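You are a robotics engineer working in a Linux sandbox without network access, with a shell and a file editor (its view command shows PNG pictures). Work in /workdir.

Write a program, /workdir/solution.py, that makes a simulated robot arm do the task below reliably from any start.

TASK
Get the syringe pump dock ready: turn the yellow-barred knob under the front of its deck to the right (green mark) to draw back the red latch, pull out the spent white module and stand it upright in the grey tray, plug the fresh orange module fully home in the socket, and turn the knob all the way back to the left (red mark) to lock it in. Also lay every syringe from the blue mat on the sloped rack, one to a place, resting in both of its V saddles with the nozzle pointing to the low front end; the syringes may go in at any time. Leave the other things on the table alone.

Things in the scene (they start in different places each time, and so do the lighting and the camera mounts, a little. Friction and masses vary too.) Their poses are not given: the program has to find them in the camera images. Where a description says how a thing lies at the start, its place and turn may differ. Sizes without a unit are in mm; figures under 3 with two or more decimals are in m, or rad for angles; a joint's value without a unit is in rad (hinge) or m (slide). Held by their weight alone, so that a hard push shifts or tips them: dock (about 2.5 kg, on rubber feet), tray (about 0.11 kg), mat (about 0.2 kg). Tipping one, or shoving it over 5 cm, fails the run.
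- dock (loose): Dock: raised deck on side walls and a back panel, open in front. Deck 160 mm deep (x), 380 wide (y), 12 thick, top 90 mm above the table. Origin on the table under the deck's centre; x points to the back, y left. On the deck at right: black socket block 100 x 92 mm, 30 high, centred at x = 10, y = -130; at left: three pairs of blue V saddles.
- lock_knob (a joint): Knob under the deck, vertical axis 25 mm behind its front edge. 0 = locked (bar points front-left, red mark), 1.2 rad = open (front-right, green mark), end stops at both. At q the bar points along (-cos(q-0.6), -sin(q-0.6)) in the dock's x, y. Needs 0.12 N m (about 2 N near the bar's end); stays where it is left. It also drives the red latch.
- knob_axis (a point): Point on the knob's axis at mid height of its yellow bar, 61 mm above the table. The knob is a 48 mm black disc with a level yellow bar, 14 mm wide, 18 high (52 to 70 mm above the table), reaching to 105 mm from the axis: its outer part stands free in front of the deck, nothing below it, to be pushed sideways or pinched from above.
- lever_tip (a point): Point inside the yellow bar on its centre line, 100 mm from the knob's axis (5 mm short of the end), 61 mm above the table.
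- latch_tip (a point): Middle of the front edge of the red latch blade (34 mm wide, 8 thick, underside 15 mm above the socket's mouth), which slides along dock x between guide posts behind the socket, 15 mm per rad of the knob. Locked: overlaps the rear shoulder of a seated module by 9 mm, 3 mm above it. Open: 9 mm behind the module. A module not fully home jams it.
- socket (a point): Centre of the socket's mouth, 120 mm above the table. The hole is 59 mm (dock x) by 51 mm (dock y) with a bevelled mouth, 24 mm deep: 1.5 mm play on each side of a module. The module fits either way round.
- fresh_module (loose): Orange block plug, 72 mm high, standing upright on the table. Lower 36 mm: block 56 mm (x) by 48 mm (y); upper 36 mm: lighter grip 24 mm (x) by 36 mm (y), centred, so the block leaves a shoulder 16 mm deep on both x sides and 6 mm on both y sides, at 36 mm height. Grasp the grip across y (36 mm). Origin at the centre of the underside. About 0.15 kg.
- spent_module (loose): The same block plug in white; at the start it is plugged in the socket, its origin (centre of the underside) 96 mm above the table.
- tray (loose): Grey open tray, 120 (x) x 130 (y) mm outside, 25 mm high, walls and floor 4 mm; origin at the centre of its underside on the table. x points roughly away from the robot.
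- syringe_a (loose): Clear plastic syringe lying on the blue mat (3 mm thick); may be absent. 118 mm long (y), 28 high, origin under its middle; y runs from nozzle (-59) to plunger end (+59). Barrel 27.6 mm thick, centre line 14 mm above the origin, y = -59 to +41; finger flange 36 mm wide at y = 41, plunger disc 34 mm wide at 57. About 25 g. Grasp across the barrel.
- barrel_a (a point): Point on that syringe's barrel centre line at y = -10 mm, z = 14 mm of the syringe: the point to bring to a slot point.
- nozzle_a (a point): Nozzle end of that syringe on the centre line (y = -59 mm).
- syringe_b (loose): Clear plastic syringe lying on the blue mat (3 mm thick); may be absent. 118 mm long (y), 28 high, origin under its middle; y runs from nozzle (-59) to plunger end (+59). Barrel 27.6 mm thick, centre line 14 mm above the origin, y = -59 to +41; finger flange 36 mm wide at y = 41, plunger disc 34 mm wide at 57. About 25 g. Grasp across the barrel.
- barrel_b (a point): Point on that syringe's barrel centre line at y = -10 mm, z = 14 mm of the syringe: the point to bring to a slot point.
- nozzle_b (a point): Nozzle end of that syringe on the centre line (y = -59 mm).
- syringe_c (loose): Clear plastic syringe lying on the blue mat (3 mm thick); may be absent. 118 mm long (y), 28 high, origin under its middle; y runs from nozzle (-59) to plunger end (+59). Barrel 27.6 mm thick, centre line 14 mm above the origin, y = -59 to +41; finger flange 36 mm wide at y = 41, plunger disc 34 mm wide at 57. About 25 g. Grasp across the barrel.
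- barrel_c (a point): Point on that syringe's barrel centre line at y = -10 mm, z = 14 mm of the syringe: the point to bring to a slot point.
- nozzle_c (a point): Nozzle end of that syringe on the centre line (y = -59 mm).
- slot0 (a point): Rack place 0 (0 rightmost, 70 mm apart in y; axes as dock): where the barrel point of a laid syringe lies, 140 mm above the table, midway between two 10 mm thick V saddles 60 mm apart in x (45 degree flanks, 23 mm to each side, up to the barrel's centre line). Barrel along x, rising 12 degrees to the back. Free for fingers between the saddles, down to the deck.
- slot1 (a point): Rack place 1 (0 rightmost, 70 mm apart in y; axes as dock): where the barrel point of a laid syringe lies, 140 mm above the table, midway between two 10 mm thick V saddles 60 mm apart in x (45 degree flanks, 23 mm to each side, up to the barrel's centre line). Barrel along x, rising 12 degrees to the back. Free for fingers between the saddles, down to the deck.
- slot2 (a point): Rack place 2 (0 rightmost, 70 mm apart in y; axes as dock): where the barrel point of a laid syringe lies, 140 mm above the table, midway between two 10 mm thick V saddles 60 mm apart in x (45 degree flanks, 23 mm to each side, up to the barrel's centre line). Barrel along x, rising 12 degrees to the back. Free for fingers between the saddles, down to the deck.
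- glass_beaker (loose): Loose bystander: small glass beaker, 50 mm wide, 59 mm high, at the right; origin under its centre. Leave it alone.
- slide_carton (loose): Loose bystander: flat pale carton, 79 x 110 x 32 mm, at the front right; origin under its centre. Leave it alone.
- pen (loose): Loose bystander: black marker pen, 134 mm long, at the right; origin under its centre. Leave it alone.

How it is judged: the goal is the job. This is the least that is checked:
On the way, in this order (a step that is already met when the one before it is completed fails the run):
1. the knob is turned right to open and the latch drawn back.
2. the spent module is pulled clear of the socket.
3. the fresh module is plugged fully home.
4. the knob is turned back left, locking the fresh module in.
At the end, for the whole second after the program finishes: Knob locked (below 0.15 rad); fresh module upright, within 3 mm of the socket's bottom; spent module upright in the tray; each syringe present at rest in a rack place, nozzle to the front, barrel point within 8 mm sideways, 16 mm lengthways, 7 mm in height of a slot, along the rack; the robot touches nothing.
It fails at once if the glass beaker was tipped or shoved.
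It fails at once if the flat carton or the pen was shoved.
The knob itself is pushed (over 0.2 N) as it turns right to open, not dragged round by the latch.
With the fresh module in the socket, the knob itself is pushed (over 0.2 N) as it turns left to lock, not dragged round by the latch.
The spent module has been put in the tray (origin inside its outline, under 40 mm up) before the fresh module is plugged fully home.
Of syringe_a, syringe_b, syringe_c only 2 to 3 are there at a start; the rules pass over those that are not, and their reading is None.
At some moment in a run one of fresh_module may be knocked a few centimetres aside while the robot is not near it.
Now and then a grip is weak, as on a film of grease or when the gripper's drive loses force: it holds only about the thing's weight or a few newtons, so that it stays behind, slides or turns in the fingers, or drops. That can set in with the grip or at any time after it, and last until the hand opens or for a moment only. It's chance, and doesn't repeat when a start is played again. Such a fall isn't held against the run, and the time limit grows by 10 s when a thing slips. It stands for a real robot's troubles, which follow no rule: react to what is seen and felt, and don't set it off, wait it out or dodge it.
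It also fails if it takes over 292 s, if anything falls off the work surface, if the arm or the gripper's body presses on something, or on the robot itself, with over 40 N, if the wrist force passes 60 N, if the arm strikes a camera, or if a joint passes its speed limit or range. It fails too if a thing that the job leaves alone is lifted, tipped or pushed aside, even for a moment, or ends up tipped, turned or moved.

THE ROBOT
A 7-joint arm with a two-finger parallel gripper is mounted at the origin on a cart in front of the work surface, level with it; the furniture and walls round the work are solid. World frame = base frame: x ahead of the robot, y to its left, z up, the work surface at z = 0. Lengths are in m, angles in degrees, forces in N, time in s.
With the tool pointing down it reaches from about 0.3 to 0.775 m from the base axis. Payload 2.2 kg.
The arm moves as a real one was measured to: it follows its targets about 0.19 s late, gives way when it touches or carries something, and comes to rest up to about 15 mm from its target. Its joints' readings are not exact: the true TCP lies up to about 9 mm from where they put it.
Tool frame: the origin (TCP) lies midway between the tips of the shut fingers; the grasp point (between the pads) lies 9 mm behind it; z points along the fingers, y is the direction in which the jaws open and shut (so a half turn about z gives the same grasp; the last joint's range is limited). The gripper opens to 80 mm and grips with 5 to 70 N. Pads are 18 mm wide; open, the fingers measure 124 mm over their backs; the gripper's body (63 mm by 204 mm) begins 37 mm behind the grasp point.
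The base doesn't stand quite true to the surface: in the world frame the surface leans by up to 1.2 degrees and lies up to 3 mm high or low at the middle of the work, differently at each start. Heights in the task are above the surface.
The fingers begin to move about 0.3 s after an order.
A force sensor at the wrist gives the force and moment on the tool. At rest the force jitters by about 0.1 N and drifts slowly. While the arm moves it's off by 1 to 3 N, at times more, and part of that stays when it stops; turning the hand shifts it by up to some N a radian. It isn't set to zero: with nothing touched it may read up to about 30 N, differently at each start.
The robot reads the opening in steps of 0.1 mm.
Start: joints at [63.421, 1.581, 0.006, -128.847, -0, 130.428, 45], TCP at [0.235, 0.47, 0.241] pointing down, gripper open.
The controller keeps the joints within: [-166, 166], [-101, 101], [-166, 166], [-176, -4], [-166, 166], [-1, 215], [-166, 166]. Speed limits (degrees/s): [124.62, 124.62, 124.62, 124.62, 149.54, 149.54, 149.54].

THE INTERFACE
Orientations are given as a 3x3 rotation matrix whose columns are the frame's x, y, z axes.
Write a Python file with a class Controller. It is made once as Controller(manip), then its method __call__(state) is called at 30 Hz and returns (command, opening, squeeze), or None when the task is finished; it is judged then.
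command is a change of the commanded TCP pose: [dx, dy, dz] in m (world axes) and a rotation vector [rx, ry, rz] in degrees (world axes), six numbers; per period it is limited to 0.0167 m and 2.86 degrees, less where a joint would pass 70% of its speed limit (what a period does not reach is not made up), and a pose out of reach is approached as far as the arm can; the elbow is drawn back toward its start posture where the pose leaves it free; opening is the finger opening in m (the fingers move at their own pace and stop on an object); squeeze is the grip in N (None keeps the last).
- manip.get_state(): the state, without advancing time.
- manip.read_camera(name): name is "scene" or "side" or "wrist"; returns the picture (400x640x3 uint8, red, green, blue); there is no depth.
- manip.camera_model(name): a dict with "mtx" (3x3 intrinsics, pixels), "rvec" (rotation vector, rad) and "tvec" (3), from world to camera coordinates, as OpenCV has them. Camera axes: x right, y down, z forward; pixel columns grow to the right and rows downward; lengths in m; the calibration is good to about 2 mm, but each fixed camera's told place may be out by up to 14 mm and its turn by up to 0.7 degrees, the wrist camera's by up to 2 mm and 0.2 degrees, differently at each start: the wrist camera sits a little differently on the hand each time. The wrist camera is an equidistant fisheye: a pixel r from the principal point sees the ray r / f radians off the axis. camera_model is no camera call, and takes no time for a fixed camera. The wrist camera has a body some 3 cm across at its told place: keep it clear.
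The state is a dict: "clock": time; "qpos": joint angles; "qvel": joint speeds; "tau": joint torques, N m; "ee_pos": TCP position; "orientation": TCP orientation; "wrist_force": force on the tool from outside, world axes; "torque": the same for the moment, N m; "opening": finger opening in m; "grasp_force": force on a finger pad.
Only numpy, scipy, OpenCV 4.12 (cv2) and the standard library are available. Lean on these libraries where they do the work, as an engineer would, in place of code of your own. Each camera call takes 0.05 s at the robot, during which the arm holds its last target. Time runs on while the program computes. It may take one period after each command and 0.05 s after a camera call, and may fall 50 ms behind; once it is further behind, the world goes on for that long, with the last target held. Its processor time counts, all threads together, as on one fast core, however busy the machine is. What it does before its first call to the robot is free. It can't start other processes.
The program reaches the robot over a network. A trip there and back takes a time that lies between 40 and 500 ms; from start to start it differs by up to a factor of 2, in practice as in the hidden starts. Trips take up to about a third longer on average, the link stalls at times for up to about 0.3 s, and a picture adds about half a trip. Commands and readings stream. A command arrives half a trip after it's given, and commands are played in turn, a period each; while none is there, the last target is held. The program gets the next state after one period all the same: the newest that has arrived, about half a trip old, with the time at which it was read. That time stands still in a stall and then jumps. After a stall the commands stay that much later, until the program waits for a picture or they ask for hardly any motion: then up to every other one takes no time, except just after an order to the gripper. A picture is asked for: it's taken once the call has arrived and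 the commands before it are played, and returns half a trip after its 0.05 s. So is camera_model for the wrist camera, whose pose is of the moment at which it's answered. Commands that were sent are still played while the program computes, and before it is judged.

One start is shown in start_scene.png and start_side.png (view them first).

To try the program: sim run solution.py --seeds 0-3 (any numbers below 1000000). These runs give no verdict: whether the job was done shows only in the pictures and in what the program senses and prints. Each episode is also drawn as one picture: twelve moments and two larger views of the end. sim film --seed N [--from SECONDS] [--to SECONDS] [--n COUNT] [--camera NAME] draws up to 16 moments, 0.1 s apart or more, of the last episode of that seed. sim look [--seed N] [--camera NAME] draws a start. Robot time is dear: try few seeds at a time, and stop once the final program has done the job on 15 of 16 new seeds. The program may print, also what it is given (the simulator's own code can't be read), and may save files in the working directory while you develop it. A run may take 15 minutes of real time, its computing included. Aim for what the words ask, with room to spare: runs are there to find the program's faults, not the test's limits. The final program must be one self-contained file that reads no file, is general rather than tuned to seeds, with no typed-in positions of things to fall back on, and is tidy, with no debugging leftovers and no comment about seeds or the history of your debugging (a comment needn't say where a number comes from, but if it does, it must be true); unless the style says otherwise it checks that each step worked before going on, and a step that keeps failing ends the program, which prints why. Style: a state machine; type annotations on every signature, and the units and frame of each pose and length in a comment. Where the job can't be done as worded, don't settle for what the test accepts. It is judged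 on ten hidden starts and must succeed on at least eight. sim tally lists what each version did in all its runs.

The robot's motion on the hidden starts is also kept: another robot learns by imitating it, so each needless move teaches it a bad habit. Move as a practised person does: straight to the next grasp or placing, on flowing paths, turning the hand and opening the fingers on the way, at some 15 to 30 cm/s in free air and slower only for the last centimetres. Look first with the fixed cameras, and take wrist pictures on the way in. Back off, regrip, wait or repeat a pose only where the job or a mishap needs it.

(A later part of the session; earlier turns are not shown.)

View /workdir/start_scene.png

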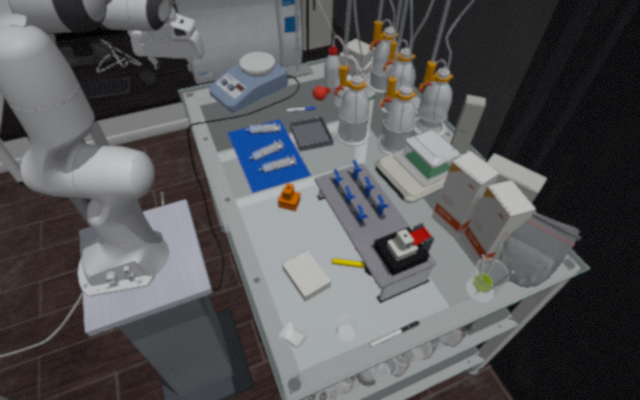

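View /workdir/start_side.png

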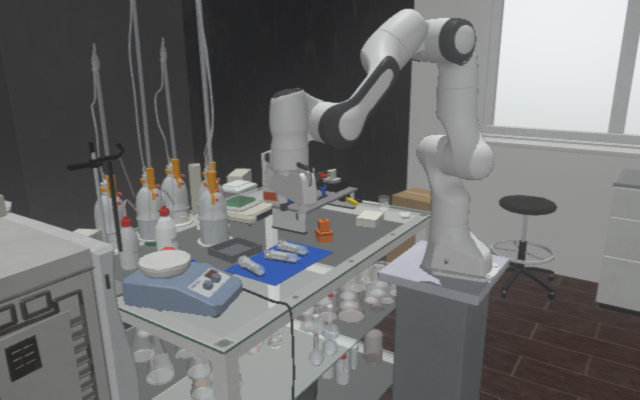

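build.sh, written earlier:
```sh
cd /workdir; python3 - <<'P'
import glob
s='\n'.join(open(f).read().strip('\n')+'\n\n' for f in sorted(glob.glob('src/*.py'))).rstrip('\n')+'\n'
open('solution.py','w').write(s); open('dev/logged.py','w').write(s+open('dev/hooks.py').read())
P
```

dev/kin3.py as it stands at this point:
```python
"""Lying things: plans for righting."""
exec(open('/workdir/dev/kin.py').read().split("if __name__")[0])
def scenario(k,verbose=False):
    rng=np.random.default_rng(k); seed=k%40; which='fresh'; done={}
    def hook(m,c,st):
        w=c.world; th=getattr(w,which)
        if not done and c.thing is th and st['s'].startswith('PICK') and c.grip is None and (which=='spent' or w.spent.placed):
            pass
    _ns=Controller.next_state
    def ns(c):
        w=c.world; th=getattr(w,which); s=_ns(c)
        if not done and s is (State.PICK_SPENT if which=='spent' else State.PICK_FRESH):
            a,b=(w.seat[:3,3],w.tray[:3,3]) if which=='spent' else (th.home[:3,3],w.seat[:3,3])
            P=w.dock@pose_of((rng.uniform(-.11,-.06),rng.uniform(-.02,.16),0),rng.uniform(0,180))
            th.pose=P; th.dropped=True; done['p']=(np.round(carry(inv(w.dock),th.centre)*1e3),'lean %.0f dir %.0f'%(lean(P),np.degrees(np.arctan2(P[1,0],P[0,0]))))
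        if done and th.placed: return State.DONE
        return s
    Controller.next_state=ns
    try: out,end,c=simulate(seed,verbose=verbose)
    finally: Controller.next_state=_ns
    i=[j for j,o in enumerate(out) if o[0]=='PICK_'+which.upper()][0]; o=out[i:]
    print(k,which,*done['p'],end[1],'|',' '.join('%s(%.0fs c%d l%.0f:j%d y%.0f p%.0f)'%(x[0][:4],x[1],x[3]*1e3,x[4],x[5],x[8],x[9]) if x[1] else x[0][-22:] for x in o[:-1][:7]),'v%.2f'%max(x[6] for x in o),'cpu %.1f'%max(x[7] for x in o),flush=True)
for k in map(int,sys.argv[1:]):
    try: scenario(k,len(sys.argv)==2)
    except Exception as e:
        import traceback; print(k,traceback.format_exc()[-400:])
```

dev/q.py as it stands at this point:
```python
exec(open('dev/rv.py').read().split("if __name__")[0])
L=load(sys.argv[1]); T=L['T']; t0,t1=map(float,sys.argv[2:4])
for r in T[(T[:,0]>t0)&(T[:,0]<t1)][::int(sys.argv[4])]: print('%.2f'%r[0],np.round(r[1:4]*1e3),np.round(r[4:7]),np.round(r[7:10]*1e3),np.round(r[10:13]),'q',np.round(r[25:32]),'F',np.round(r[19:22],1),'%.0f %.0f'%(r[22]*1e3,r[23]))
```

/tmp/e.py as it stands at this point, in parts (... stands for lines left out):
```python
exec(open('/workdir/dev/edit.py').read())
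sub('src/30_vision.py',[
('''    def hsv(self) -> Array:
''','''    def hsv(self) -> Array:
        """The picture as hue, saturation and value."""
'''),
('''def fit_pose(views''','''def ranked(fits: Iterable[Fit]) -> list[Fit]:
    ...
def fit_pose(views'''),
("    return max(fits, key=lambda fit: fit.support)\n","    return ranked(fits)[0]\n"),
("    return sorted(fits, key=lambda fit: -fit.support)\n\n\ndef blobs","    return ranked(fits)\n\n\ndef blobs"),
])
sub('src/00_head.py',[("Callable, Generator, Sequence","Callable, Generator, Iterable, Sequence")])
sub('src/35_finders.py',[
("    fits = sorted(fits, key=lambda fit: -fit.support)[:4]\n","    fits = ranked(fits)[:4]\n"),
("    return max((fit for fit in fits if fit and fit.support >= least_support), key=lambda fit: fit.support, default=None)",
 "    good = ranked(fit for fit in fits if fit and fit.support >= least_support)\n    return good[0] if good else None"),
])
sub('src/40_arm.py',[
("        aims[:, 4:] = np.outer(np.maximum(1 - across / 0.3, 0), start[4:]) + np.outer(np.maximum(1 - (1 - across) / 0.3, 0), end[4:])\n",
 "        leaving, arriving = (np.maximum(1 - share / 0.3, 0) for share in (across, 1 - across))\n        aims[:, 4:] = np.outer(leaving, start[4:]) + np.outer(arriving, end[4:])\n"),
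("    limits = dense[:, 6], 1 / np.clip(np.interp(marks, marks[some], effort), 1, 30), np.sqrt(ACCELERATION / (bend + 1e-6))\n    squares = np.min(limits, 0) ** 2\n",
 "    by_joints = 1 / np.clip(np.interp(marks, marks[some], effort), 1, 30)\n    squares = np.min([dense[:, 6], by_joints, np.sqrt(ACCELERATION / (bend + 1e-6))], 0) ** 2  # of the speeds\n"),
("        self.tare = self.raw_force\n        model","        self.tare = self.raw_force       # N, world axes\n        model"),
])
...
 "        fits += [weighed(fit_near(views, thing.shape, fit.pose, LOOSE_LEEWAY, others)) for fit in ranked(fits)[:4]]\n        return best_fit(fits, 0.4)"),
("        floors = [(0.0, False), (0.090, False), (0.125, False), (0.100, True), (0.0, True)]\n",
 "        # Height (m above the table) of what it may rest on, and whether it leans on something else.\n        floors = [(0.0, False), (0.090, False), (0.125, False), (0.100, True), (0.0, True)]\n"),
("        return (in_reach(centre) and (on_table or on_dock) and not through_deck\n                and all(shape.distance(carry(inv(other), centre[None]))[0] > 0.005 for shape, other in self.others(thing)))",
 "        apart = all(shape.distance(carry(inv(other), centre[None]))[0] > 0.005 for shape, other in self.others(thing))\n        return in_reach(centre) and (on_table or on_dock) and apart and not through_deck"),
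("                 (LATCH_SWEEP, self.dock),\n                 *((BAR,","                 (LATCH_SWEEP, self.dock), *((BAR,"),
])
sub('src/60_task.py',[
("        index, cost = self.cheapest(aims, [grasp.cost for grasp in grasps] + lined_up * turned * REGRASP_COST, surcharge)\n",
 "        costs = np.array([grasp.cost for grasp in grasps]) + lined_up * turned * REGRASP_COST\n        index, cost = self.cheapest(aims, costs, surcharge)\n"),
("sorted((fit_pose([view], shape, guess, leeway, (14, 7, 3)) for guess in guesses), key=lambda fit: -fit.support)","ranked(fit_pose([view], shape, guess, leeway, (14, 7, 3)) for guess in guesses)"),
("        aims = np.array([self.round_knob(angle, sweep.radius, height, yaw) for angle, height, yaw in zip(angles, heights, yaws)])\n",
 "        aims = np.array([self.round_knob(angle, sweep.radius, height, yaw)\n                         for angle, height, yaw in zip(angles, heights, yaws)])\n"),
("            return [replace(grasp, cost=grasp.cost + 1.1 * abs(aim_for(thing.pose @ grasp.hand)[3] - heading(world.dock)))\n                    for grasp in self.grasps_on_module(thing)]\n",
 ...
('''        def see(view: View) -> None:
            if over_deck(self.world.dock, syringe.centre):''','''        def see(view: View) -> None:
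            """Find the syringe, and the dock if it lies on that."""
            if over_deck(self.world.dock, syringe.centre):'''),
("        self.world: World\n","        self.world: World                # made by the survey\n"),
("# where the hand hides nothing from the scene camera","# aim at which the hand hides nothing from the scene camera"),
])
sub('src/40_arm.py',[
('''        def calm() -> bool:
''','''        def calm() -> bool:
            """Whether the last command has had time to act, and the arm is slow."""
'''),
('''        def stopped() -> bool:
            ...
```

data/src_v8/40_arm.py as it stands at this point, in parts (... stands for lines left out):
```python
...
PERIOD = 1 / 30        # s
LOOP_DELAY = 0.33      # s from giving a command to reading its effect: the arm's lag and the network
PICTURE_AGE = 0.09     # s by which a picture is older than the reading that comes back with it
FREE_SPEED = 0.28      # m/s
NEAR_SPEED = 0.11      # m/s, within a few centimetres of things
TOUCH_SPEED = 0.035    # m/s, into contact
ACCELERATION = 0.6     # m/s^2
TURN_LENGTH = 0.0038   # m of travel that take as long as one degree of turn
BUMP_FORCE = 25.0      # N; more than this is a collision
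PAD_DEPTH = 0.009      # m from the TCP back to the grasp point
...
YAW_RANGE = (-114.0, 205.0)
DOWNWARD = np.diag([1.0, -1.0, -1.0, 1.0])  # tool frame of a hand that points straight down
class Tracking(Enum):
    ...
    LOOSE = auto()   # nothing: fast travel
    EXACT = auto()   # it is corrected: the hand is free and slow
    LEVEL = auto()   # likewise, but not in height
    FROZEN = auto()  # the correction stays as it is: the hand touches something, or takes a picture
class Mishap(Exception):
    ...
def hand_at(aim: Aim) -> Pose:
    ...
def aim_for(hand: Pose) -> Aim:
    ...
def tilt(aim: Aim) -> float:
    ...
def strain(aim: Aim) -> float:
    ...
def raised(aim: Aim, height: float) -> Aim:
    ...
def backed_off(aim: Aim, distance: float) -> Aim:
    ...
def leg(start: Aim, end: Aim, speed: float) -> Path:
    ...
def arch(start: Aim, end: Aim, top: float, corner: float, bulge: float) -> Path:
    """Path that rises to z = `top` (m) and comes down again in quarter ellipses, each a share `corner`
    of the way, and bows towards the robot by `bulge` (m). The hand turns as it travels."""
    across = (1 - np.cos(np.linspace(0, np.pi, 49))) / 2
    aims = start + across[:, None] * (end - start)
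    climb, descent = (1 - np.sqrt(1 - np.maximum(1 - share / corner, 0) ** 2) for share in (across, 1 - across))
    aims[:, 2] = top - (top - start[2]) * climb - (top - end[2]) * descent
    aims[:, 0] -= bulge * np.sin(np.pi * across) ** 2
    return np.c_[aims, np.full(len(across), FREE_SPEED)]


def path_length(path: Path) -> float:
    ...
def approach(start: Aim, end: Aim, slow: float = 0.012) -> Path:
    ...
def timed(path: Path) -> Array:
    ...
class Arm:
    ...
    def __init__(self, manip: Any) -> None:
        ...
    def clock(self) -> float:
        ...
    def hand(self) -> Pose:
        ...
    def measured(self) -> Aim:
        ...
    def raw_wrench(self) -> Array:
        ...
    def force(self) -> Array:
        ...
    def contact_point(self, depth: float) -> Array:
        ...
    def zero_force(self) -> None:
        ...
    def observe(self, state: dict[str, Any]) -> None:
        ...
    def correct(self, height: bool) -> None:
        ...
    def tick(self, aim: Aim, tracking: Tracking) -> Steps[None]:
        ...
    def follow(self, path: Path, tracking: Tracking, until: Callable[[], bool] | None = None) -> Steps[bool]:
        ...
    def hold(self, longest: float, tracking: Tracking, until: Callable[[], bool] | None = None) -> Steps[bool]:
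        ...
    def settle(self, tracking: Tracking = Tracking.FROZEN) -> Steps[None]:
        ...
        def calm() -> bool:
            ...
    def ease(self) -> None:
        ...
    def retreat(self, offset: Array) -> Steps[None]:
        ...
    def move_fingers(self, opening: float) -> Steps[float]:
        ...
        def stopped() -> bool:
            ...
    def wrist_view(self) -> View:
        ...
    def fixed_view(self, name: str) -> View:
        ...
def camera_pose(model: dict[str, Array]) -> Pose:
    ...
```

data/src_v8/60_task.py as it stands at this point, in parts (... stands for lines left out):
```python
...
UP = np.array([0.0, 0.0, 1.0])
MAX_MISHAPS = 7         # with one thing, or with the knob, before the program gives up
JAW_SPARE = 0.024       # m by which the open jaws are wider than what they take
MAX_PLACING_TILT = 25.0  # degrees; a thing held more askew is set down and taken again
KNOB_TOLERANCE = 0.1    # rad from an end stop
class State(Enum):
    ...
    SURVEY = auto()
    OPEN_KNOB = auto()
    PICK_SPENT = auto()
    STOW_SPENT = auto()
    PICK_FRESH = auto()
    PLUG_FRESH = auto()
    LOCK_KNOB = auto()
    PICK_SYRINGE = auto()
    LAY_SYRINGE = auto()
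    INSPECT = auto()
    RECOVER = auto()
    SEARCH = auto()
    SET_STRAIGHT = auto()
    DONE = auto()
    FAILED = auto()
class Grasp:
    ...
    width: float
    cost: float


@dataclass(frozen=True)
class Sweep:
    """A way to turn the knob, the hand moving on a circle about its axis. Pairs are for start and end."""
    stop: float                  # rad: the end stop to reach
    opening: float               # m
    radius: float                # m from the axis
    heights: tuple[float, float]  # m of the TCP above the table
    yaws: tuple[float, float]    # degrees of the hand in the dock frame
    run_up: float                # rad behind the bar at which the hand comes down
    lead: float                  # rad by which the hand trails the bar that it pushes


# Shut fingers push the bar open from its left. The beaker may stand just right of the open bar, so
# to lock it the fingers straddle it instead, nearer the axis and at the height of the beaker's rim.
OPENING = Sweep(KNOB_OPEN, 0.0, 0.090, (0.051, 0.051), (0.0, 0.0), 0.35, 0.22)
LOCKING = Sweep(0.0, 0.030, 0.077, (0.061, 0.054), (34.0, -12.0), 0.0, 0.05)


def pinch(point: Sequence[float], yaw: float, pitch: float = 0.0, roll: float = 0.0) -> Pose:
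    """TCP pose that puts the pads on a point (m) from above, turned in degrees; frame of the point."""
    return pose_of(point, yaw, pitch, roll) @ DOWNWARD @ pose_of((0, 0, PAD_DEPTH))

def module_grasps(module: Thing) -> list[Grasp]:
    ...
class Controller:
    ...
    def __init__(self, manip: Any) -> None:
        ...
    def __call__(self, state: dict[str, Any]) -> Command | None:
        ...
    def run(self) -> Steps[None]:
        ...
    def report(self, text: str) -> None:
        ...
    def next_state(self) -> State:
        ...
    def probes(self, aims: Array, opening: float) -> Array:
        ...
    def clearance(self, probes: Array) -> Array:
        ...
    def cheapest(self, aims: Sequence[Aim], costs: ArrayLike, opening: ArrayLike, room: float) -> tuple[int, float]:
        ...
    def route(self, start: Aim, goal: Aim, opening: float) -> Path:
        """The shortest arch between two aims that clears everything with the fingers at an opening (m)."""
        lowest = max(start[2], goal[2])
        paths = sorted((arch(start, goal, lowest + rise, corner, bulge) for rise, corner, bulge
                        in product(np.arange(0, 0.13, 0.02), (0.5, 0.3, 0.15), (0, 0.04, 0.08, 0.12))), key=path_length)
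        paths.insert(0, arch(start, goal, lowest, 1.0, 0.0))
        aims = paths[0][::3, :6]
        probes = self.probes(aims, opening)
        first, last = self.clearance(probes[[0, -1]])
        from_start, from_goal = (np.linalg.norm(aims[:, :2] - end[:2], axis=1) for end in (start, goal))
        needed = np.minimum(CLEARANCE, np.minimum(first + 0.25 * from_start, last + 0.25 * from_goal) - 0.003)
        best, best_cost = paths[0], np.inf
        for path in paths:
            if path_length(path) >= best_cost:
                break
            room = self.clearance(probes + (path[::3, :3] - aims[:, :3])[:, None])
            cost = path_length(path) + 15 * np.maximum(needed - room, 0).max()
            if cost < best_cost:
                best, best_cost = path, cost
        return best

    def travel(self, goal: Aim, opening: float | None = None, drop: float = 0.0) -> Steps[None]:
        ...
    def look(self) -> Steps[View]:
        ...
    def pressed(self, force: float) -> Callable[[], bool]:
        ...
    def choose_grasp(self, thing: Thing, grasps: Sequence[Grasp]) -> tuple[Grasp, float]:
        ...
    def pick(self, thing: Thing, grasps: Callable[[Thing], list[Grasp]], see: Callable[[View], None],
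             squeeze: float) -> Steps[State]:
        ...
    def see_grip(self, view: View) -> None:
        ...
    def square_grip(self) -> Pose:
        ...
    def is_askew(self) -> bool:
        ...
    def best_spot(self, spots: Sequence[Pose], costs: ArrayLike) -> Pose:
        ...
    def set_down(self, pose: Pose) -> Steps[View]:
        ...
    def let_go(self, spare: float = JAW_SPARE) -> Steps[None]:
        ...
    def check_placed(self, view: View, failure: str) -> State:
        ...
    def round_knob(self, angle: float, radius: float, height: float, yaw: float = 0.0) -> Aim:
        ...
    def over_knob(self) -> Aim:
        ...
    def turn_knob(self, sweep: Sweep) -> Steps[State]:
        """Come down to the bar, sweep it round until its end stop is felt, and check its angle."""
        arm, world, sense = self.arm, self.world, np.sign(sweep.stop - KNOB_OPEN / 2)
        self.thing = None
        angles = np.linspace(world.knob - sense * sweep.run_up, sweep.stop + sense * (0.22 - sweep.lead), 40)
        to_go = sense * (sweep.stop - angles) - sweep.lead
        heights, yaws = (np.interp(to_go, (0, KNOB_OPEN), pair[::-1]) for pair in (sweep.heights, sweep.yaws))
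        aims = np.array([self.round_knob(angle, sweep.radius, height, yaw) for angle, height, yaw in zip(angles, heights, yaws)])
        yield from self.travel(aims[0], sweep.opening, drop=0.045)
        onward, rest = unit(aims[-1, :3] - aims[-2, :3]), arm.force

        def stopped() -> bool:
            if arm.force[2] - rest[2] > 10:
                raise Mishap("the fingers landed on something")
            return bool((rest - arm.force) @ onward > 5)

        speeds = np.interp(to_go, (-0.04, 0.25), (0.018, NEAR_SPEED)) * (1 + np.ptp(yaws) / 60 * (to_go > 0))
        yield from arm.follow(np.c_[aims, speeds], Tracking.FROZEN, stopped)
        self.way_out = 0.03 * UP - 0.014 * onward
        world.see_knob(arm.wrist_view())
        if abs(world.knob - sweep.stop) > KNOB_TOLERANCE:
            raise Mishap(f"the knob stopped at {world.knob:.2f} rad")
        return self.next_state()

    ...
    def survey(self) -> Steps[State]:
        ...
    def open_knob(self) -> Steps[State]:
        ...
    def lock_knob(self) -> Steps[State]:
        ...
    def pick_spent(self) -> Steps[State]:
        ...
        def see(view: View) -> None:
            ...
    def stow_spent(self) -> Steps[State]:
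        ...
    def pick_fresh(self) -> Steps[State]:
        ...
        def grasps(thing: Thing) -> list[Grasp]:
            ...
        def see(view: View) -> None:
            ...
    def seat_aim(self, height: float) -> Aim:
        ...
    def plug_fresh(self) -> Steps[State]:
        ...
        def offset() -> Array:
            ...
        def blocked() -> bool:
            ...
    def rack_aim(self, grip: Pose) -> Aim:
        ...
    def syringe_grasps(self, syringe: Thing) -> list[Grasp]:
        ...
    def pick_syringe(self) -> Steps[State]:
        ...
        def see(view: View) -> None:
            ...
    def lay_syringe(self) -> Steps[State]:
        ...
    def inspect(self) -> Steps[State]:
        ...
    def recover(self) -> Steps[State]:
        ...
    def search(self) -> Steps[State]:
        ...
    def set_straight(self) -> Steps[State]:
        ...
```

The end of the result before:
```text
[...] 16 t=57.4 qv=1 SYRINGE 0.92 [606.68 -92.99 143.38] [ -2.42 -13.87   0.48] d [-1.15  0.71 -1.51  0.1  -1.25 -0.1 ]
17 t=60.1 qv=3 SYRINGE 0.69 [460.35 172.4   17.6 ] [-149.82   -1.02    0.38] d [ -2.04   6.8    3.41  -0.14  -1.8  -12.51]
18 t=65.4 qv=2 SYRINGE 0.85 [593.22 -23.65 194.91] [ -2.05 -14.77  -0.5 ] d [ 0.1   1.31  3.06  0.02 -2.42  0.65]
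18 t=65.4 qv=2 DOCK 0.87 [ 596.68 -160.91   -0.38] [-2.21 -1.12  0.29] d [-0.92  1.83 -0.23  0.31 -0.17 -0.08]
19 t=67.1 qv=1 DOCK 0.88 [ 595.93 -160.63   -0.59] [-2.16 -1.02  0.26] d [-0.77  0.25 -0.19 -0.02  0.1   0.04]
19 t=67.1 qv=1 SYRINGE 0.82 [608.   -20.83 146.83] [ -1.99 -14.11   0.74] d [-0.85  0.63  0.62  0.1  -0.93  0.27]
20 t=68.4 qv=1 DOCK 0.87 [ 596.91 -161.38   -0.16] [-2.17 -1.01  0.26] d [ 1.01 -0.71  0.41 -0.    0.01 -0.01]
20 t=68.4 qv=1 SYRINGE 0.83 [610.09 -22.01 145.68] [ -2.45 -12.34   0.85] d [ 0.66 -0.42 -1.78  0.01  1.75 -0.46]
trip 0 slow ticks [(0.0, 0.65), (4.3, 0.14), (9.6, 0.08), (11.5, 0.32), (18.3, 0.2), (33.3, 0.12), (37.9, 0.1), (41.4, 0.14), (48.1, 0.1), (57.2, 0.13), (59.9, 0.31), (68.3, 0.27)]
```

```bash
cd /workdir && export OMP_NUM_THREADS=1; python3 dev/q.py 224188968 19.3 26.6 6 | cut -c1-100; python3 dev/rv.py 224188968 | head -20
```

```text
19.82 [632. 268.  61.] [159.   1.  -1.] [635. 270.  60.] [159.   1.  -1.] q [ 18.  44.   5. -94.  -6
20.02 [631. 268.  78.] [159.   1.  -1.] [635. 270.  60.] [159.   1.  -1.] q [ 18.  44.   5. -94.  -6
20.22 [629. 263.  95.] [160.   1.  -1.] [638. 270.  65.] [159.   2.  -1.] q [ 18.  43.   5. -94.  -5
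20.42 [613. 235. 103.] [161.   1.  -1.] [642. 271.  84.] [159.   2.  -2.] q [ 19.  41.   5. -95.  -5
20.62 [582. 193. 109.] [163.   1.  -1.] [636. 256.  95.] [160.   2.  -1.] q [ 18.  38.   4. -98.  -5
20.81 [547. 150. 112.] [166.   1.  -0.] [615. 221. 100.] [162.   2.  -0.] q [  17.   34.    4. -105.
21.02 [518. 104. 113.] [168.   1.  -0.] [582. 172. 103.] [164.   1.   0.] q [  14.   27.    3. -116.
21.22 [501.  52. 113.] [171.   1.   0.] [547. 125. 105.] [167.   1.   1.] q [  10.   21.    3. -126.
21.42 [495.  -2. 113.] [174.   1.   0.] [520.  74. 107.] [170.   1.   1.] q [   7.   16.    1. -133.
21.61 [487. -48. 113.] [177.   2.   1.] [506.  20. 109.] [172.   1.   1.] q [   3.   14.   -0. -137.
21.82 [480. -70. 113.] [178.   2.   1.] [497. -35. 110.] [175.   1.   1.] q [  -2.   13.   -2. -138.
22.02 [478. -73. 113.] [178.   2.   1.] [488. -68. 109.] [177.   1.   1.] q [  -5.   12.   -2. -140.
22.22 [478. -73. 113.] [178.   2.   1.] [483. -75. 109.] [178.   1.   1.] q [  -6.   11.   -3. -140.
22.57 [478. -71. 106.] [179.   2.   1.] [483. -75. 110.] [178.   1.   1.] q [  -6.   11.   -3. -140.
22.77 [478. -67.  86.] [180.   2.   1.] [482. -73. 109.] [178.   1.   1.] q [  -6.   11.   -2. -141.
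22.97 [479. -67.  65.] [181.   2.   1.] [477. -66. 100.] [180.   2.   1.] q [  -6.   12.   -2. -143.
23.17 [479. -67.  56.] [181.   2.   1.] [474. -64.  83.] [180.   2.   1.] q [  -6.   14.   -1. -143.
23.36 [479. -67.  49.] [181.   2.   1.] [471. -65.  67.] [180.   2.   1.] q [  -7.   16.   -1. -143.
23.57 [479. -67.  49.] [181.   2.   1.] [474. -67.  59.] [180.   2.   1.] q [  -7.   18.   -1. -142.
23.77 [479. -67.  49.] [181.   2.   1.] [477. -67.  55.] [181.   2.   1.] q [  -7.   19.   -1. -142.
23.97 [479. -67.  49.] [181.   2.   1.] [479. -66.  54.] [181.   2.   1.] q [  -7.   19.   -1. -141.
24.17 [479. -67.  49.] [181.   2.   1.] [479. -67.  54.] [181.   2.   1.] q [  -7.   19.   -1. -141.
24.45 [479. -66.  64.] [181.   2.   1.] [479. -67.  54.] [180.   2.   1.] q [  -7.   19.   -1. -141.
24.65 [479. -67.  94.] [180.   2.   1.] [480. -67.  55.] [181.   2.   1.] q [  -7.   19.   -1. -141.
24.86 [480. -68. 145.] [179.   2.   1.] [483. -67.  68.] [180.   3.   1.] q [  -7.   17.   -1. -141.
25.05 [482. -71. 200.] [177.   2.   1.] [487. -67. 106.] [180.   2.   0.] q [  -7.   12.   -1. -141.
25.26 [486. -77. 253.] [173.   2.   0.] [490. -69. 168.] [179.   2.   0.] q [  -7.    4.   -1. -140.
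25.46 [491. -85. 295.] [167.   2.   0.] [491. -73. 225.] [175.   2.   0.] q [  -7.   -2.   -1. -137.
25.66 [497. -94. 319.] [160.   2.   0.] [493. -79. 274.] [170.   3.  -0.] q [  -8.   -6.   -1. -134.
25.85 [ 503. -104.  327.] [153.   2.   0.] [497. -87. 306.] [164.   3.  -1.] q [  -9.   -8.   -1. -1
26.06 [ 514. -121.  327.] [141.   1.   0.] [501. -96. 323.] [157.   3.  -1.] q [ -10.   -8.   -1. -1
26.25 [ 526. -139.  327.] [127.   1.   0.] [ 506. -107.  326.] [148.   2.  -1.] q [ -11.   -7.   -1.
26.46 [ 538. -158.  327.] [114.   1.  -0.] [ 516. -125.  326.] [135.   2.  -1.] q [ -12.   -4.   -1.
0 t=0.0 qv=0 DOCK 0.77 [ 598.56 -184.21   -0.64] [ 6.37 -0.   -0.23] d [-1.61  1.67 -0.64 -0.23 -0.    1.37]
0 t=0.0 qv=0 TRAY 0.87 [623.96 247.79  -0.77] [-5.13 -0.06  0.02] d [-2.03  7.52 -0.13  0.02 -0.06 -5.11]
0 t=0.0 qv=0 FRESH 0.79 [465.78 -82.37  -0.41] [-1.9  -0.08  0.07] d [ 0.79 -0.01 -0.41  0.07 -0.08 -1.89]
0 t=0.0 qv=0 SYRINGE 0.88 [393.58 164.83  16.95] [-54.85   0.     0.01] d [ 1.01 -5.04 -0.05  0.    0.   12.23]
1 t=5.2 qv=7 DOCK 0.77 [ 614.21 -176.46    2.52] [ 6.42 -1.46 -0.74] d [ 4.73 -0.93  3.16 -0.5  -1.45  0.04]
3 t=10.7 qv=1 DOCK 0.80 [ 614.46 -179.38    0.49] [ 6.63 -1.42 -1.03] d [-0.13 -2.9  -2.06 -0.29  0.03  0.21]
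3 t=10.7 qv=1 SPENT 0.94 [ 636.75 -305.7    98.84] [ 6.26 -1.29 -0.82] d [ 0.    0.21 -0.2   0.2   0.14 -0.36]
4 t=17.2 qv=5 SPENT 0.85 [625.86 253.35  59.44] [159.34   0.89   0.81] d [ 0.25 -0.98 -0.92  0.33 -0.2   0.19]
4 t=17.2 qv=5 TRAY 0.78 [643.02 268.14  -2.82] [-5.47 -1.09  0.37] d [-0.74  0.43 -1.7   0.78  0.5   2.64]
5 t=19.6 qv=2 SPENT 0.85 [637.55 269.76   5.66] [159.55   0.75  -0.78] d [ 0.43  1.12 -1.09  0.08 -0.31  0.01]
6 t=19.6 qv=2 FRESH 0.79 [465.75 -82.4   -0.41] [-1.91 -0.08  0.07] d [ 0.75 -0.08 -0.41  0.07 -0.08 -1.9 ]
7 t=22.4 qv=0 FRESH 0.85 [480.99 -67.14  -0.14] [ 0.5  -2.16 -0.55] d [-0.65  7.5   4.62  0.33 -0.62  2.37]
8 t=29.3 qv=3 FRESH 0.93 [ 635.28 -307.59  140.87] [-172.72    0.94    1.16] d [-0.18  1.5  -0.62 -0.09  0.34 -0.13]
8 t=29.3 qv=3 DOCK 0.80 [ 614.06 -179.31    0.12] [ 6.69 -1.35 -1.05] d [-0.4   0.13 -0.36 -0.02  0.08  0.07]
9 t=33.2 qv=0 DOCK 0.75 [ 614.07 -178.46    0.14] [ 6.68 -1.41 -0.95] d [ 0.11  0.84  0.04  0.1  -0.06 -0.01]
9 t=33.2 qv=0 FRESH 0.86 [ 636.1  -305.97   98.49] [-173.22    0.09    0.83] d [ 1.07  0.41 -0.12 -0.24 -1.45  0.13]
11 t=39.4 qv=0 DOCK 0.78 [ 615.46 -177.91    2.64] [ 6.69 -1.43 -0.84] d [ 1.51  0.34  2.46  0.12 -0.02  0.01]
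13 t=45.9 qv=3 SYRINGE 0.90 [406.63 189.22  17.7 ] [-54.4   -1.6    1.21] d [ 3.57 -0.77  7.04  0.3  -0.24  0.47]
14 t=51.2 qv=1 SYRINGE 0.92 [ 599.4  -108.03  192.18] [  6.38 -13.86  -0.42] d [-0.48 -1.36 -1.12  0.13 -0.12 -0.27]
14 t=51.2 qv=1 DOCK 0.77 [ 616.41 -177.12    3.36] [ 6.65 -1.45 -0.75] d [ 1.05  0.66  0.7   0.08 -0.02 -0.04]
```

```bash
cd /workdir && export OMP_NUM_THREADS=1; cat > dev/r.py <<'E'
exec(open('/workdir/dev/kin.py').read().split("if __name__")[0])
L=pickle.load(open(glob.glob('/workdir/data/run_224188968*')[0],'rb'))
m=Fake(0); m.img=L['views'][0][0]; c=Controller(m); w=c.world=World(View(m.img,SC.matrix,SC.pose))
w.spent.pose=w.tray; w.knob=1.2; c.thing=w.fresh
for dx in (-0.115,-0.125,-0.14,-0.16):
  for dy in (0.02,0.08,0.13):
    out=[]
    for yaw in (180,90,0):
        w.fresh.pose=w.dock@pose_of((dx,dy,0),yaw-6); g=pinch((0,0,.058),0); c.grip=inv(g)
        s=raised(aim_for(w.fresh.pose@g),.02); e=raised(c.seat_aim(.044),.03)
        p=c.route(s,e,.036); out.append('top %3.0f len %3.0f clr %2.0f'%(p[:,2].max()*1e3,path_length(p)*1e3,1e3*c.clearance(c.probes(p[:,:6],.036,True),w.fresh).min()))
    print(dx,dy,' | '.join(out))
E
python3 dev/r.py; cat > /tmp/e.py <<'E'
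exec(open('/workdir/dev/edit.py').read())
sub('src/40_arm.py',[("bulge * np.sin(np.pi * across) ** 2","bulge * np.sin(np.pi * across)")])
sub('src/60_task.py',[
(("    stop: float  ","\n\n# Shut fingers"),'''    stop: float                   # rad: the end stop to reach
    opening: float                # m
    radius: float                 # m from the axis
    heights: tuple[float, float]  # m of the TCP above the table
    yaws: tuple[float, float]     # degrees of the hand in the dock frame
    run_up: float                 # rad behind the bar at which the hand comes down
    lead: float                   # rad by which the hand trails the bar that it pushes
    overrun: float                # rad beyond the stop at which the path ends, as the arm gives way
    resistance: float             # N, more than the bar needs while it turns
'''),
("(0.0, 0.0), 0.35, 0.22)","(0.0, 0.0), run_up=0.35, lead=0.22, overrun=0.22,\n                resistance=6.0)"),
("(34.0, -12.0), 0.0, 0.05)","(34.0, -12.0), run_up=0.0, lead=0.05, overrun=0.28,\n                resistance=7.5)"),
("sense * (0.22 - sweep.lead)","sense * (sweep.overrun - sweep.lead)"),
("@ onward > 5)","@ onward > sweep.resistance)"),
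("(0.018, NEAR_SPEED)","(0.024, NEAR_SPEED)"),
])
E
python3 /tmp/e.py; echo; python3 dev/r.py; python3 dev/q.py 224188968 6.6 9.2 3 | cut -c1-62,100-;  python3 dev/q.py 224188331 6 8.4 3 | cut -c1-62,100-
```

```text
-0.115 0.02 top 318 len 501 clr  4 | top 218 len 312 clr -6 | top 218 len 323 clr  4
-0.115 0.08 top 318 len 541 clr  4 | top 238 len 357 clr -6 | top 218 len 368 clr  4
-0.115 0.13 top 318 len 578 clr  4 | top 238 len 395 clr -6 | top 238 len 414 clr  2
-0.125 0.02 top 218 len 329 clr 11 | top 218 len 317 clr -7 | top 218 len 300 clr  7
-0.125 0.08 top 218 len 372 clr 11 | top 218 len 355 clr -7 | top 218 len 355 clr  8
-0.125 0.13 top 218 len 412 clr 11 | top 238 len 399 clr -7 | top 218 len 392 clr  8
-0.14 0.02 top 218 len 349 clr 18 | top 218 len 308 clr -2 | top 218 len 323 clr 18
-0.14 0.08 top 218 len 391 clr 18 | top 218 len 362 clr -2 | top 218 len 363 clr 18
-0.14 0.13 top 218 len 429 clr 18 | top 218 len 398 clr -2 | top 218 len 401 clr 18
-0.16 0.02 top 218 len 321 clr 18 | top 218 len 321 clr 17 | top 218 len 321 clr 18
-0.16 0.08 top 218 len 372 clr 18 | top 218 len 359 clr 17 | top 218 len 359 clr 18
-0.16 0.13 top 218 len 406 clr 18 | top 218 len 406 clr 17 | top 218 len 395 clr 18

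-0.115 0.02 top 318 len 501 clr  4 | top 218 len 294 clr -6 | top 218 len 314 clr  5
-0.115 0.08 top 318 len 541 clr  4 | top 218 len 353 clr -6 | top 218 len 353 clr  5
-0.115 0.13 top 318 len 578 clr  4 | top 218 len 389 clr -6 | top 218 len 418 clr  6
-0.125 0.02 top 218 len 353 clr 15 | top 218 len 319 clr -7 | top 218 len 300 clr  7
-0.125 0.08 top 218 len 388 clr 15 | top 218 len 357 clr -7 | top 218 len 357 clr 10
-0.125 0.13 top 218 len 422 clr 15 | top 218 len 393 clr -7 | top 218 len 393 clr 10
-0.14 0.02 top 218 len 341 clr 18 | top 218 len 308 clr -2 | top 218 len 323 clr 18
-0.14 0.08 top 218 len 379 clr 18 | top 218 len 364 clr -2 | top 218 len 363 clr 18
-0.14 0.13 top 218 len 415 clr 18 | top 218 len 400 clr -2 | top 218 len 400 clr 18
-0.16 0.02 top 218 len 321 clr 18 | top 218 len 321 clr 17 | top 218 len 321 clr 18
-0.16 0.08 top 218 len 374 clr 18 | top 218 len 359 clr 17 | top 218 len 359 clr 18
-0.16 0.13 top 218 len 409 clr 18 | top 218 len 395 clr 17 | top 218 len 395 clr 18
6.63 [ 495. -254.   51.] [ 6. -1. -1.] [ 504. -237.   68.] [ 6    8.  153.    8.] F [ 0.1  0.1 -0.4] 0 0
6.73 [ 490. -263.   51.] [ 6. -1. -1.] [ 503. -237.   60.] [ 6    8.  154.    8.] F [ 0.1 -0.4 -0.2] 0 0
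6.83 [ 486. -274.   51.] [ 6. -1. -1.] [ 502. -237.   55.] [ 6    8.  154.    8.] F [-0.2 -0.4 -0. ] 0 0
6.93 [ 483. -284.   51.] [ 6. -1. -1.] [ 502. -240.   53.] [ 6    8.  154.    8.] F [ 0.2  0.4 -0.4] 0 0
7.02 [ 482. -295.   51.] [ 6. -1. -1.] [ 500. -243.   53.] [ 6    8.  154.    7.] F [0.8 1.7 0.1] 0 1
7.13 [ 482. -306.   51.] [ 6. -1. -1.] [ 496. -252.   53.] [ 6    8.  154.    6.] F [0.8 2.3 0.9] 0 1
7.23 [ 483. -316.   51.] [ 6. -1. -1.] [ 492. -262.   53.] [ 6    8.  154.    5.] F [1.5 1.5 0.2] 0 1
7.33 [ 485. -327.   52.] [ 6. -1. -1.] [ 488. -271.   54.] [ 6    8.  154.    4.] F [ 2.1  1.1 -0.1] 0 1
7.43 [ 488. -334.   52.] [ 6. -1. -1.] [ 484. -283.   55.] [ 6    8.  154.    3.] F [ 2.1  1.7 -0.2] 0 1
7.53 [ 490. -339.   52.] [ 6. -1. -1.] [ 482. -293.   56.] [ 6    8.  154.    2.] F [ 0.8  2.3 -0.1] 0 1
7.63 [ 492. -343.   52.] [ 6. -1. -1.] [ 483. -303.   57.] [ 6    8.  154.    1.] F [0.6 1.4 0.3] 0 1
7.73 [ 493. -346.   52.] [ 6. -1. -1.] [ 484. -313.   57.] [ 6    8.  154.    0.] F [0.4 1.5 0.3] 0 1
7.83 [ 494. -347.   52.] [ 6. -1. -1.] [ 486. -321.   57.] [ 5    8.  154.   -0.] F [0.6 1.9 1. ] 0 1
7.93 [ 495. -349.   52.] [ 6. -1. -1.] [ 488. -329.   57.] [ 5    8.  153.   -1.] F [0.1 1.9 1.3] 0 1
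8.03 [ 496. -350.   52.] [ 6. -1. -1.] [ 491. -334.   57.] [ 5    8.  153.   -1.] F [0.2 1.8 1.2] 0 1
8.13 [ 497. -351.   53.] [ 6. -1. -1.] [ 492. -336.   57.] [ 6    8.  152.   -1.] F [-3.8  6.   3.8] 0 4
8.59 [ 496. -350.   57.] [ 6. -1. -1.] [ 492. -336.   57.] [ 6    7.  151.   -1.] F [-4.   6.8  3. ] 0 4
8.69 [ 493. -346.   66.] [ 6. -1. -1.] [ 493. -337.   57.] [ 6    7.  151.   -1.] F [-4.   6.6  3. ] 0 4
8.79 [ 490. -343.   76.] [ 6. -1. -1.] [ 493. -337.   57.] [ 6    7.  150.   -1.] F [-3.9  6.4  2.4] 0 4
8.88 [ 488. -341.   86.] [ 6. -1. -1.] [ 493. -337.   57.] [ 6    7.  150.   -1.] F [-3.5  5.9  0.9] 0 3
8.99 [ 490. -340.  102.] [ 6. -1. -1.] [ 493. -337.   59.] [ 6    7.  150.   -1.] F [-2.5  4.1 -2.3] 0 1
9.09 [ 495. -339.  122.] [ 6. -1. -1.] [ 493. -338.   64.] [ 7    6.  149.   -1.] F [-2.   3.2 -2.9] 0 2
9.19 [ 506. -336.  146.] [ 6. -1. -1.] [ 494. -339.   74.] [ 7    6.  149.   -1.] F [-1.7  2.4 -3.5] 0 0
6.03 [ 456. -230.   48.] [-3. -1. -0.] [ 477. -209.   50.] [-3   10.  157.   18.] F [ 0.3  1.  -0.2] 0 1
6.12 [ 451. -240.   48.] [-3. -1. -0.] [ 473. -215.   50.] [-3   10.  157.   17.] F [0.  2.7 0.7] 0 1
6.22 [ 447. -250.   48.] [-3. -1. -0.] [ 469. -223.   49.] [-3   10.  157.   16.] F [-0.7  2.6  2.4] 0 1
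6.32 [ 444. -261.   48.] [-3. -1. -0.] [ 464. -233.   49.] [-3   10.  157.   15.] F [-0.1  2.2  1.6] 0 1
6.42 [ 443. -271.   48.] [-3. -1. -0.] [ 459. -244.   49.] [-3   10.  157.   13.] F [ 1.2  1.5 -0.3] 0 1
6.48 [ 443. -282.   48.] [-3. -1. -0.] [ 456. -250.   49.] [-3   10.  157.   13.] F [ 1.8  1.3 -0.3] 0 1
6.48 [ 444. -292.   48.] [-3. -1. -0.] [ 456. -250.   49.] [-3   10.  157.   13.] F [ 1.8  1.3 -0.3] 0 1
6.72 [ 446. -298.   48.] [-3. -1. -0.] [ 448. -270.   51.] [-4   10.  157.   10.] F [1.7 1.1 0.1] 0 1
6.83 [ 447. -303.   48.] [-3. -1. -0.] [ 447. -274.   51.] [-4   10.  157.   10.] F [0.4 1.6 0.6] 0 1
6.92 [ 448. -306.   48.] [-3. -1. -0.] [ 447. -275.   51.] [-4   10.  157.   10.] F [ 0.3  2.  -0.3] 0 1
7.02 [ 449. -308.   48.] [-3. -1. -0.] [ 447. -279.   52.] [-4   10.  157.    9.] F [ 0.1  2.8 -0.9] 0 1
7.12 [ 449. -310.   48.] [-3. -1. -0.] [ 449. -286.   52.] [-4   10.  157.    9.] F [ 0.4  2.5 -0.6] 0 1
7.22 [ 450. -312.   48.] [-3. -1. -0.] [ 450. -294.   52.] [-4   10.  157.    8.] F [ 0.   1.8 -0.4] 0 1
7.33 [ 451. -313.   48.] [-3. -1. -0.] [ 451. -297.   52.] [-4   10.  157.    8.] F [-1.1  4.7  1.5] 0 3
7.76 [ 450. -312.   51.] [-3. -1. -0.] [ 453. -300.   52.] [-3    9.  156.    8.] F [-1.8  6.2  1.4] 0 3
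7.85 [ 448. -309.   59.] [-3. -1. -0.] [ 454. -301.   52.] [-3    9.  156.    8.] F [-1.4  5.9  1.4] 0 3
7.96 [ 446. -305.   69.] [-3. -1. -0.] [ 454. -301.   52.] [-3    8.  156.    8.] F [-1.3  5.9  1.3] 0 3
8.06 [ 444. -302.   79.] [-3. -1. -0.] [ 454. -301.   53.] [-3    8.  156.    8.] F [-1.2  4.9  0.2] 0 2
8.16 [ 445. -301.   92.] [-3. -1. -0.] [ 453. -302.   55.] [-3    8.  155.    8.] F [-1.1  2.6 -2.4] 0 1
8.26 [ 449. -301.  111.] [-3. -1. -0.] [ 454. -302.   60.] [-3    7.  154.    8.] F [-0.7  1.8 -2.4] 0 1
8.35 [ 458. -300.  135.] [-3. -1. -0.] [ 454. -303.   70.] [-3    7.  153.    9.] F [-0.5  1.5 -2. ] 0 0
```

```bash
cd /workdir && export OMP_NUM_THREADS=1; cat > /tmp/e.py <<'E'
exec(open('/workdir/dev/edit.py').read())
sub('src/60_task.py',[
("""        paths = sorted((arch(start, goal, lowest + rise, corner, bulge) for rise, corner, bulge
                        in product(np.arange(0, 0.13, 0.02), (0.5, 0.3, 0.15), (0, 0.04, 0.08, 0.12))), key=path_length)
""","""        forms = product(lowest + np.arange(0, 0.11, 0.02), (0.5, 0.3, 0.15, 0.06), (0, 0.04, 0.08, 0.12))
        paths = sorted((arch(start, goal, top, corner, bulge) for top, corner, bulge in forms), key=path_length)
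"""),
])
E
python3 /tmp/e.py; sh build.sh; python3 dev/r.py; mkdir -p /tmp/old; cp /tmp/k_*.txt /tmp/old/; for r in "0 9" "10 19" "20 29" "30 39"; do python3 dev/kin.py $(seq $r) > /tmp/k_${r// /_}.txt 2>&1 & done; wait; cat /tmp/k_0_9.txt /tmp/k_10_19.txt /tmp/k_20_29.txt /tmp/k_30_39.txt | cut -c1-150; awk '{s+=$2}END{print s/NR}' /tmp/old/k_*; awk '{s+=$2}END{print s/NR}' /tmp/k_*
```

```text
-0.115 0.02 top 238 len 368 clr  4 | top 218 len 294 clr -6 | top 218 len 314 clr  5
-0.115 0.08 top 238 len 414 clr  4 | top 218 len 353 clr -6 | top 218 len 353 clr  5
-0.115 0.13 top 238 len 455 clr  4 | top 218 len 389 clr -6 | top 218 len 418 clr  6
-0.125 0.02 top 238 len 374 clr 14 | top 218 len 319 clr -7 | top 218 len 300 clr  7
-0.125 0.08 top 238 len 419 clr 14 | top 218 len 357 clr -7 | top 218 len 357 clr 10
-0.125 0.13 top 238 len 459 clr 14 | top 218 len 393 clr -7 | top 218 len 393 clr 10
-0.14 0.02 top 218 len 341 clr 18 | top 218 len 308 clr -2 | top 218 len 323 clr 18
-0.14 0.08 top 218 len 379 clr 18 | top 218 len 364 clr -2 | top 218 len 363 clr 18
-0.14 0.13 top 218 len 415 clr 18 | top 218 len 400 clr -2 | top 218 len 400 clr 18
-0.16 0.02 top 218 len 321 clr 18 | top 218 len 321 clr 17 | top 218 len 321 clr 18
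-0.16 0.08 top 218 len 374 clr 18 | top 218 len 359 clr 17 | top 218 len 359 clr 18
-0.16 0.13 top 218 len 409 clr 18 | top 218 len 395 clr 17 | top 218 len 395 clr 18
0 54 DONE top 229 119 224 199 104 183 184 184 225 | clr 0 0 -14 8 -14 -1 0 -5 3 -5 3 | lim 24 v 0.50 | tilt [] tray yaw 176 plug yaw 3 cpu 0.13
1 54 DONE top 229 116 220 176 104 183 184 184 225 | clr 0 -1 -14 8 -14 -1 -1 -5 3 -5 3 | lim 17 v 0.52 | tilt [] tray yaw 171 plug yaw 7 cpu 0.13
2 69 DONE top 229 119 224 199 103 183 183 183 184 184 225 | clr 0 -1 -14 8 -14 -1 -1 -5 3 -5 3 -5 3 | lim 21 v 0.43 | tilt [] tray yaw 171 plug yaw 2 
3 55 DONE top 229 137 224 199 103 182 183 182 223 | clr 0 -1 -14 7 -14 -1 0 -5 3 -5 3 | lim 16 v 0.52 | tilt [] tray yaw 171 plug yaw 88 cpu 0.14
4 55 DONE top 229 115 220 176 104 183 184 184 225 | clr 0 -1 -14 8 -14 -1 -1 -5 3 -5 3 | lim 17 v 0.52 | tilt [] tray yaw 179 plug yaw 4 cpu 0.22
5 63 DONE top 229 117 244 199 104 182 183 182 183 182 223 | clr 0 0 -14 8 -14 -1 0 -5 3 -5 3 -5 3 | lim 15 v 0.52 | tilt [] tray yaw 175 plug yaw 83 c
6 55 DONE top 229 117 224 199 103 182 183 182 223 | clr 0 0 -14 8 -14 -1 -1 -5 3 -5 3 | lim 20 v 0.42 | tilt [] tray yaw 169 plug yaw -3 cpu 0.25
7 55 DONE top 229 135 223 177 103 182 183 182 223 | clr 0 -1 -14 1 -14 -1 -1 -5 3 -5 3 | lim 11 v 0.52 | tilt [(-14, 0)] tray yaw 178 plug yaw -3 cpu 
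8 55 DONE top 229 117 224 199 103 182 183 182 223 | clr 0 -1 -14 8 -14 0 0 -5 3 -5 3 | lim 14 v 0.52 | tilt [] tray yaw 175 plug yaw 96 cpu 0.22
9 67 DONE top 229 115 220 175 104 183 184 184 184 184 225 | clr -1 0 -14 8 -14 -1 0 -5 3 -5 3 -5 3 | lim 24 v 0.47 | tilt [] tray yaw 176 plug yaw 4 c
10 68 DONE top 249 119 224 200 104 183 184 184 184 184 225 | clr -1 0 -14 8 -14 -1 0 -5 3 -5 3 -5 3 | lim 19 v 0.52 | tilt [] tray yaw 172 plug yaw 95
11 65 DONE top 229 117 224 199 103 182 182 182 182 182 223 | clr 0 0 -14 8 -14 -1 -1 -5 3 -5 3 -5 3 | lim 17 v 0.52 | tilt [] tray yaw 181 plug yaw 80
12 62 DONE top 229 119 224 199 104 183 183 183 184 184 225 | clr 0 0 -14 8 -14 -1 -1 -5 3 -5 3 -5 3 | lim 21 v 0.42 | tilt [] tray yaw 177 plug yaw -9
13 56 DONE top 229 135 220 175 104 183 184 184 225 | clr -1 0 -14 8 -14 0 0 -5 3 -5 3 | lim 24 v 0.52 | tilt [] tray yaw 178 plug yaw -5 cpu 0.19
14 65 DONE top 229 118 244 199 103 182 183 181 181 183 224 | clr 0 0 -14 8 -14 -1 -1 -5 3 -5 7 -5 3 | lim 19 v 0.43 | tilt [] tray yaw 174 plug yaw 96
15 67 DONE top 229 119 224 199 104 183 183 183 184 184 225 | clr 0 -1 -14 8 -14 -1 0 -5 3 -5 3 -5 3 | lim 20 v 0.42 | tilt [] tray yaw 181 plug yaw -1
16 56 DONE top 229 117 244 199 103 182 182 183 224 | clr -1 0 -14 8 -14 -1 -1 -5 3 -6 4 | lim 21 v 0.41 | tilt [(0, -12)] tray yaw 182 plug yaw -5 cpu
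17 62 DONE top 229 118 224 199 103 183 183 183 183 183 224 | clr 0 -1 -14 8 -14 -1 0 -5 3 -5 3 -5 3 | lim 20 v 0.41 | tilt [] tray yaw 179 plug yaw 7 
18 56 DONE top 229 116 244 199 103 181 182 181 222 | clr 0 0 -14 8 -14 0 0 -5 3 -5 3 | lim 19 v 0.47 | tilt [] tray yaw 169 plug yaw 93 cpu 0.25
19 54 DONE top 229 135 223 197 103 182 182 181 222 | clr -1 0 -14 0 -14 0 -1 -5 3 -5 3 | lim 24 v 0.48 | tilt [(-14, 0)] tray yaw 173 plug yaw 80 cpu 
20 53 DONE top 229 118 224 199 104 183 184 184 225 | clr 0 -1 -14 8 -14 0 0 -5 3 -5 3 | lim 19 v 0.41 | tilt [] tray yaw 173 plug yaw 2 cpu 0.13
21 65 DONE top 229 117 224 199 103 182 182 182 182 182 223 | clr 0 0 -14 8 -14 0 0 -5 3 -5 3 -5 3 | lim 22 v 0.46 | tilt [] tray yaw 172 plug yaw -2 c
22 69 DONE top 229 114 220 175 103 183 183 183 183 183 224 | clr -1 0 -14 8 -14 0 0 -5 3 -5 3 -5 3 | lim 20 v 0.46 | tilt [] tray yaw 178 plug yaw 3 c
23 63 DONE top 229 134 220 175 103 183 183 183 183 183 224 | clr 0 -1 -14 8 -14 -1 -1 -5 3 -5 3 -5 3 | lim 24 v 0.43 | tilt [] tray yaw 171 plug yaw 2
24 55 DONE top 229 118 224 199 103 183 183 183 224 | clr 0 0 -14 8 -14 -1 -1 -5 3 -5 3 | lim 19 v 0.52 | tilt [] tray yaw 172 plug yaw 1 cpu 0.23
25 55 DONE top 229 132 220 175 103 181 182 181 222 | clr -1 0 -14 8 -14 0 0 -5 3 -5 3 | lim 17 v 0.46 | tilt [] tray yaw 179 plug yaw -2 cpu 0.22
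26 65 DONE top 229 119 224 199 104 183 183 184 184 184 225 | clr 0 -1 -14 8 -14 -1 -1 -5 3 -5 3 -5 3 | lim 22 v 0.52 | tilt [] tray yaw 181 plug yaw 4
27 58 DONE top 229 119 244 199 124 183 184 184 225 | clr 0 -1 -14 8 -14 -1 -1 -5 3 -5 3 | lim 20 v 0.42 | tilt [] tray yaw 177 plug yaw 5 cpu 0.15
28 66 DONE top 229 116 222 177 103 182 183 183 183 183 224 | clr 0 0 -14 5 -14 0 0 -5 3 -5 3 -5 3 | lim 22 v 0.52 | tilt [(14, 0)] tray yaw 181 plug y
29 66 DONE top 229 113 220 175 103 182 182 182 182 182 223 | clr -1 0 -14 8 -14 0 0 -5 3 -5 3 -5 3 | lim 21 v 0.47 | tilt [] tray yaw 171 plug yaw 2 c
30 63 DONE top 229 119 224 199 103 183 183 183 184 184 225 | clr -1 0 -14 8 -14 0 0 -5 3 -5 3 -5 3 | lim 22 v 0.41 | tilt [] tray yaw 181 plug yaw 1 c
31 67 DONE top 229 113 220 175 103 183 184 182 182 182 223 | clr 0 0 -14 7 -14 -1 0 -5 4 -5 3 -5 3 | lim 18 v 0.52 | tilt [(0, 12)] tray yaw 174 plug 
32 57 DONE top 229 134 220 175 104 183 183 183 224 | clr 0 -1 -14 5 -14 -1 -1 -5 3 -5 3 | lim 14 v 0.51 | tilt [] tray yaw 177 plug yaw -3 cpu 0.13
33 66 DONE top 229 118 244 199 104 183 183 183 184 184 225 | clr 0 -1 -14 8 -14 -1 0 -5 3 -5 3 -5 3 | lim 24 v 0.48 | tilt [] tray yaw 172 plug yaw -3
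34 65 DONE top 229 113 220 175 103 182 182 182 182 182 223 | clr 0 0 -14 8 -14 0 0 -5 3 -5 3 -5 3 | lim 22 v 0.44 | tilt [] tray yaw 173 plug yaw 1 cp
35 65 DONE top 230 119 245 199 104 183 184 184 184 184 225 | clr 0 0 -14 8 -14 -1 0 -5 3 -5 3 -5 3 | lim 23 v 0.52 | tilt [] tray yaw 172 plug yaw 7 c
36 56 DONE top 229 118 224 199 104 185 185 184 225 | clr -1 0 -14 8 -14 -1 0 -5 4 -5 3 | lim 19 v 0.52 | tilt [(0, -12)] tray yaw 172 plug yaw -3 cpu 
37 65 DONE top 229 116 224 199 103 182 182 182 182 182 223 | clr 0 0 -14 8 -14 0 0 -5 3 -5 3 -5 3 | lim 14 v 0.52 | tilt [] tray yaw 176 plug yaw 1 cp
38 58 DONE top 229 114 220 195 123 183 183 183 224 | clr 0 -1 -14 8 -14 -1 -1 -5 3 -5 3 | lim 16 v 0.52 | tilt [] tray yaw 176 plug yaw 91 cpu 0.19
39 55 DONE top 229 113 220 175 103 182 183 182 223 | clr -1 0 -14 8 -14 -1 -1 -5 3 -5 3 | lim 23 v 0.47 | tilt [] tray yaw 179 plug yaw -5 cpu 0.19
60.9
60.625
```

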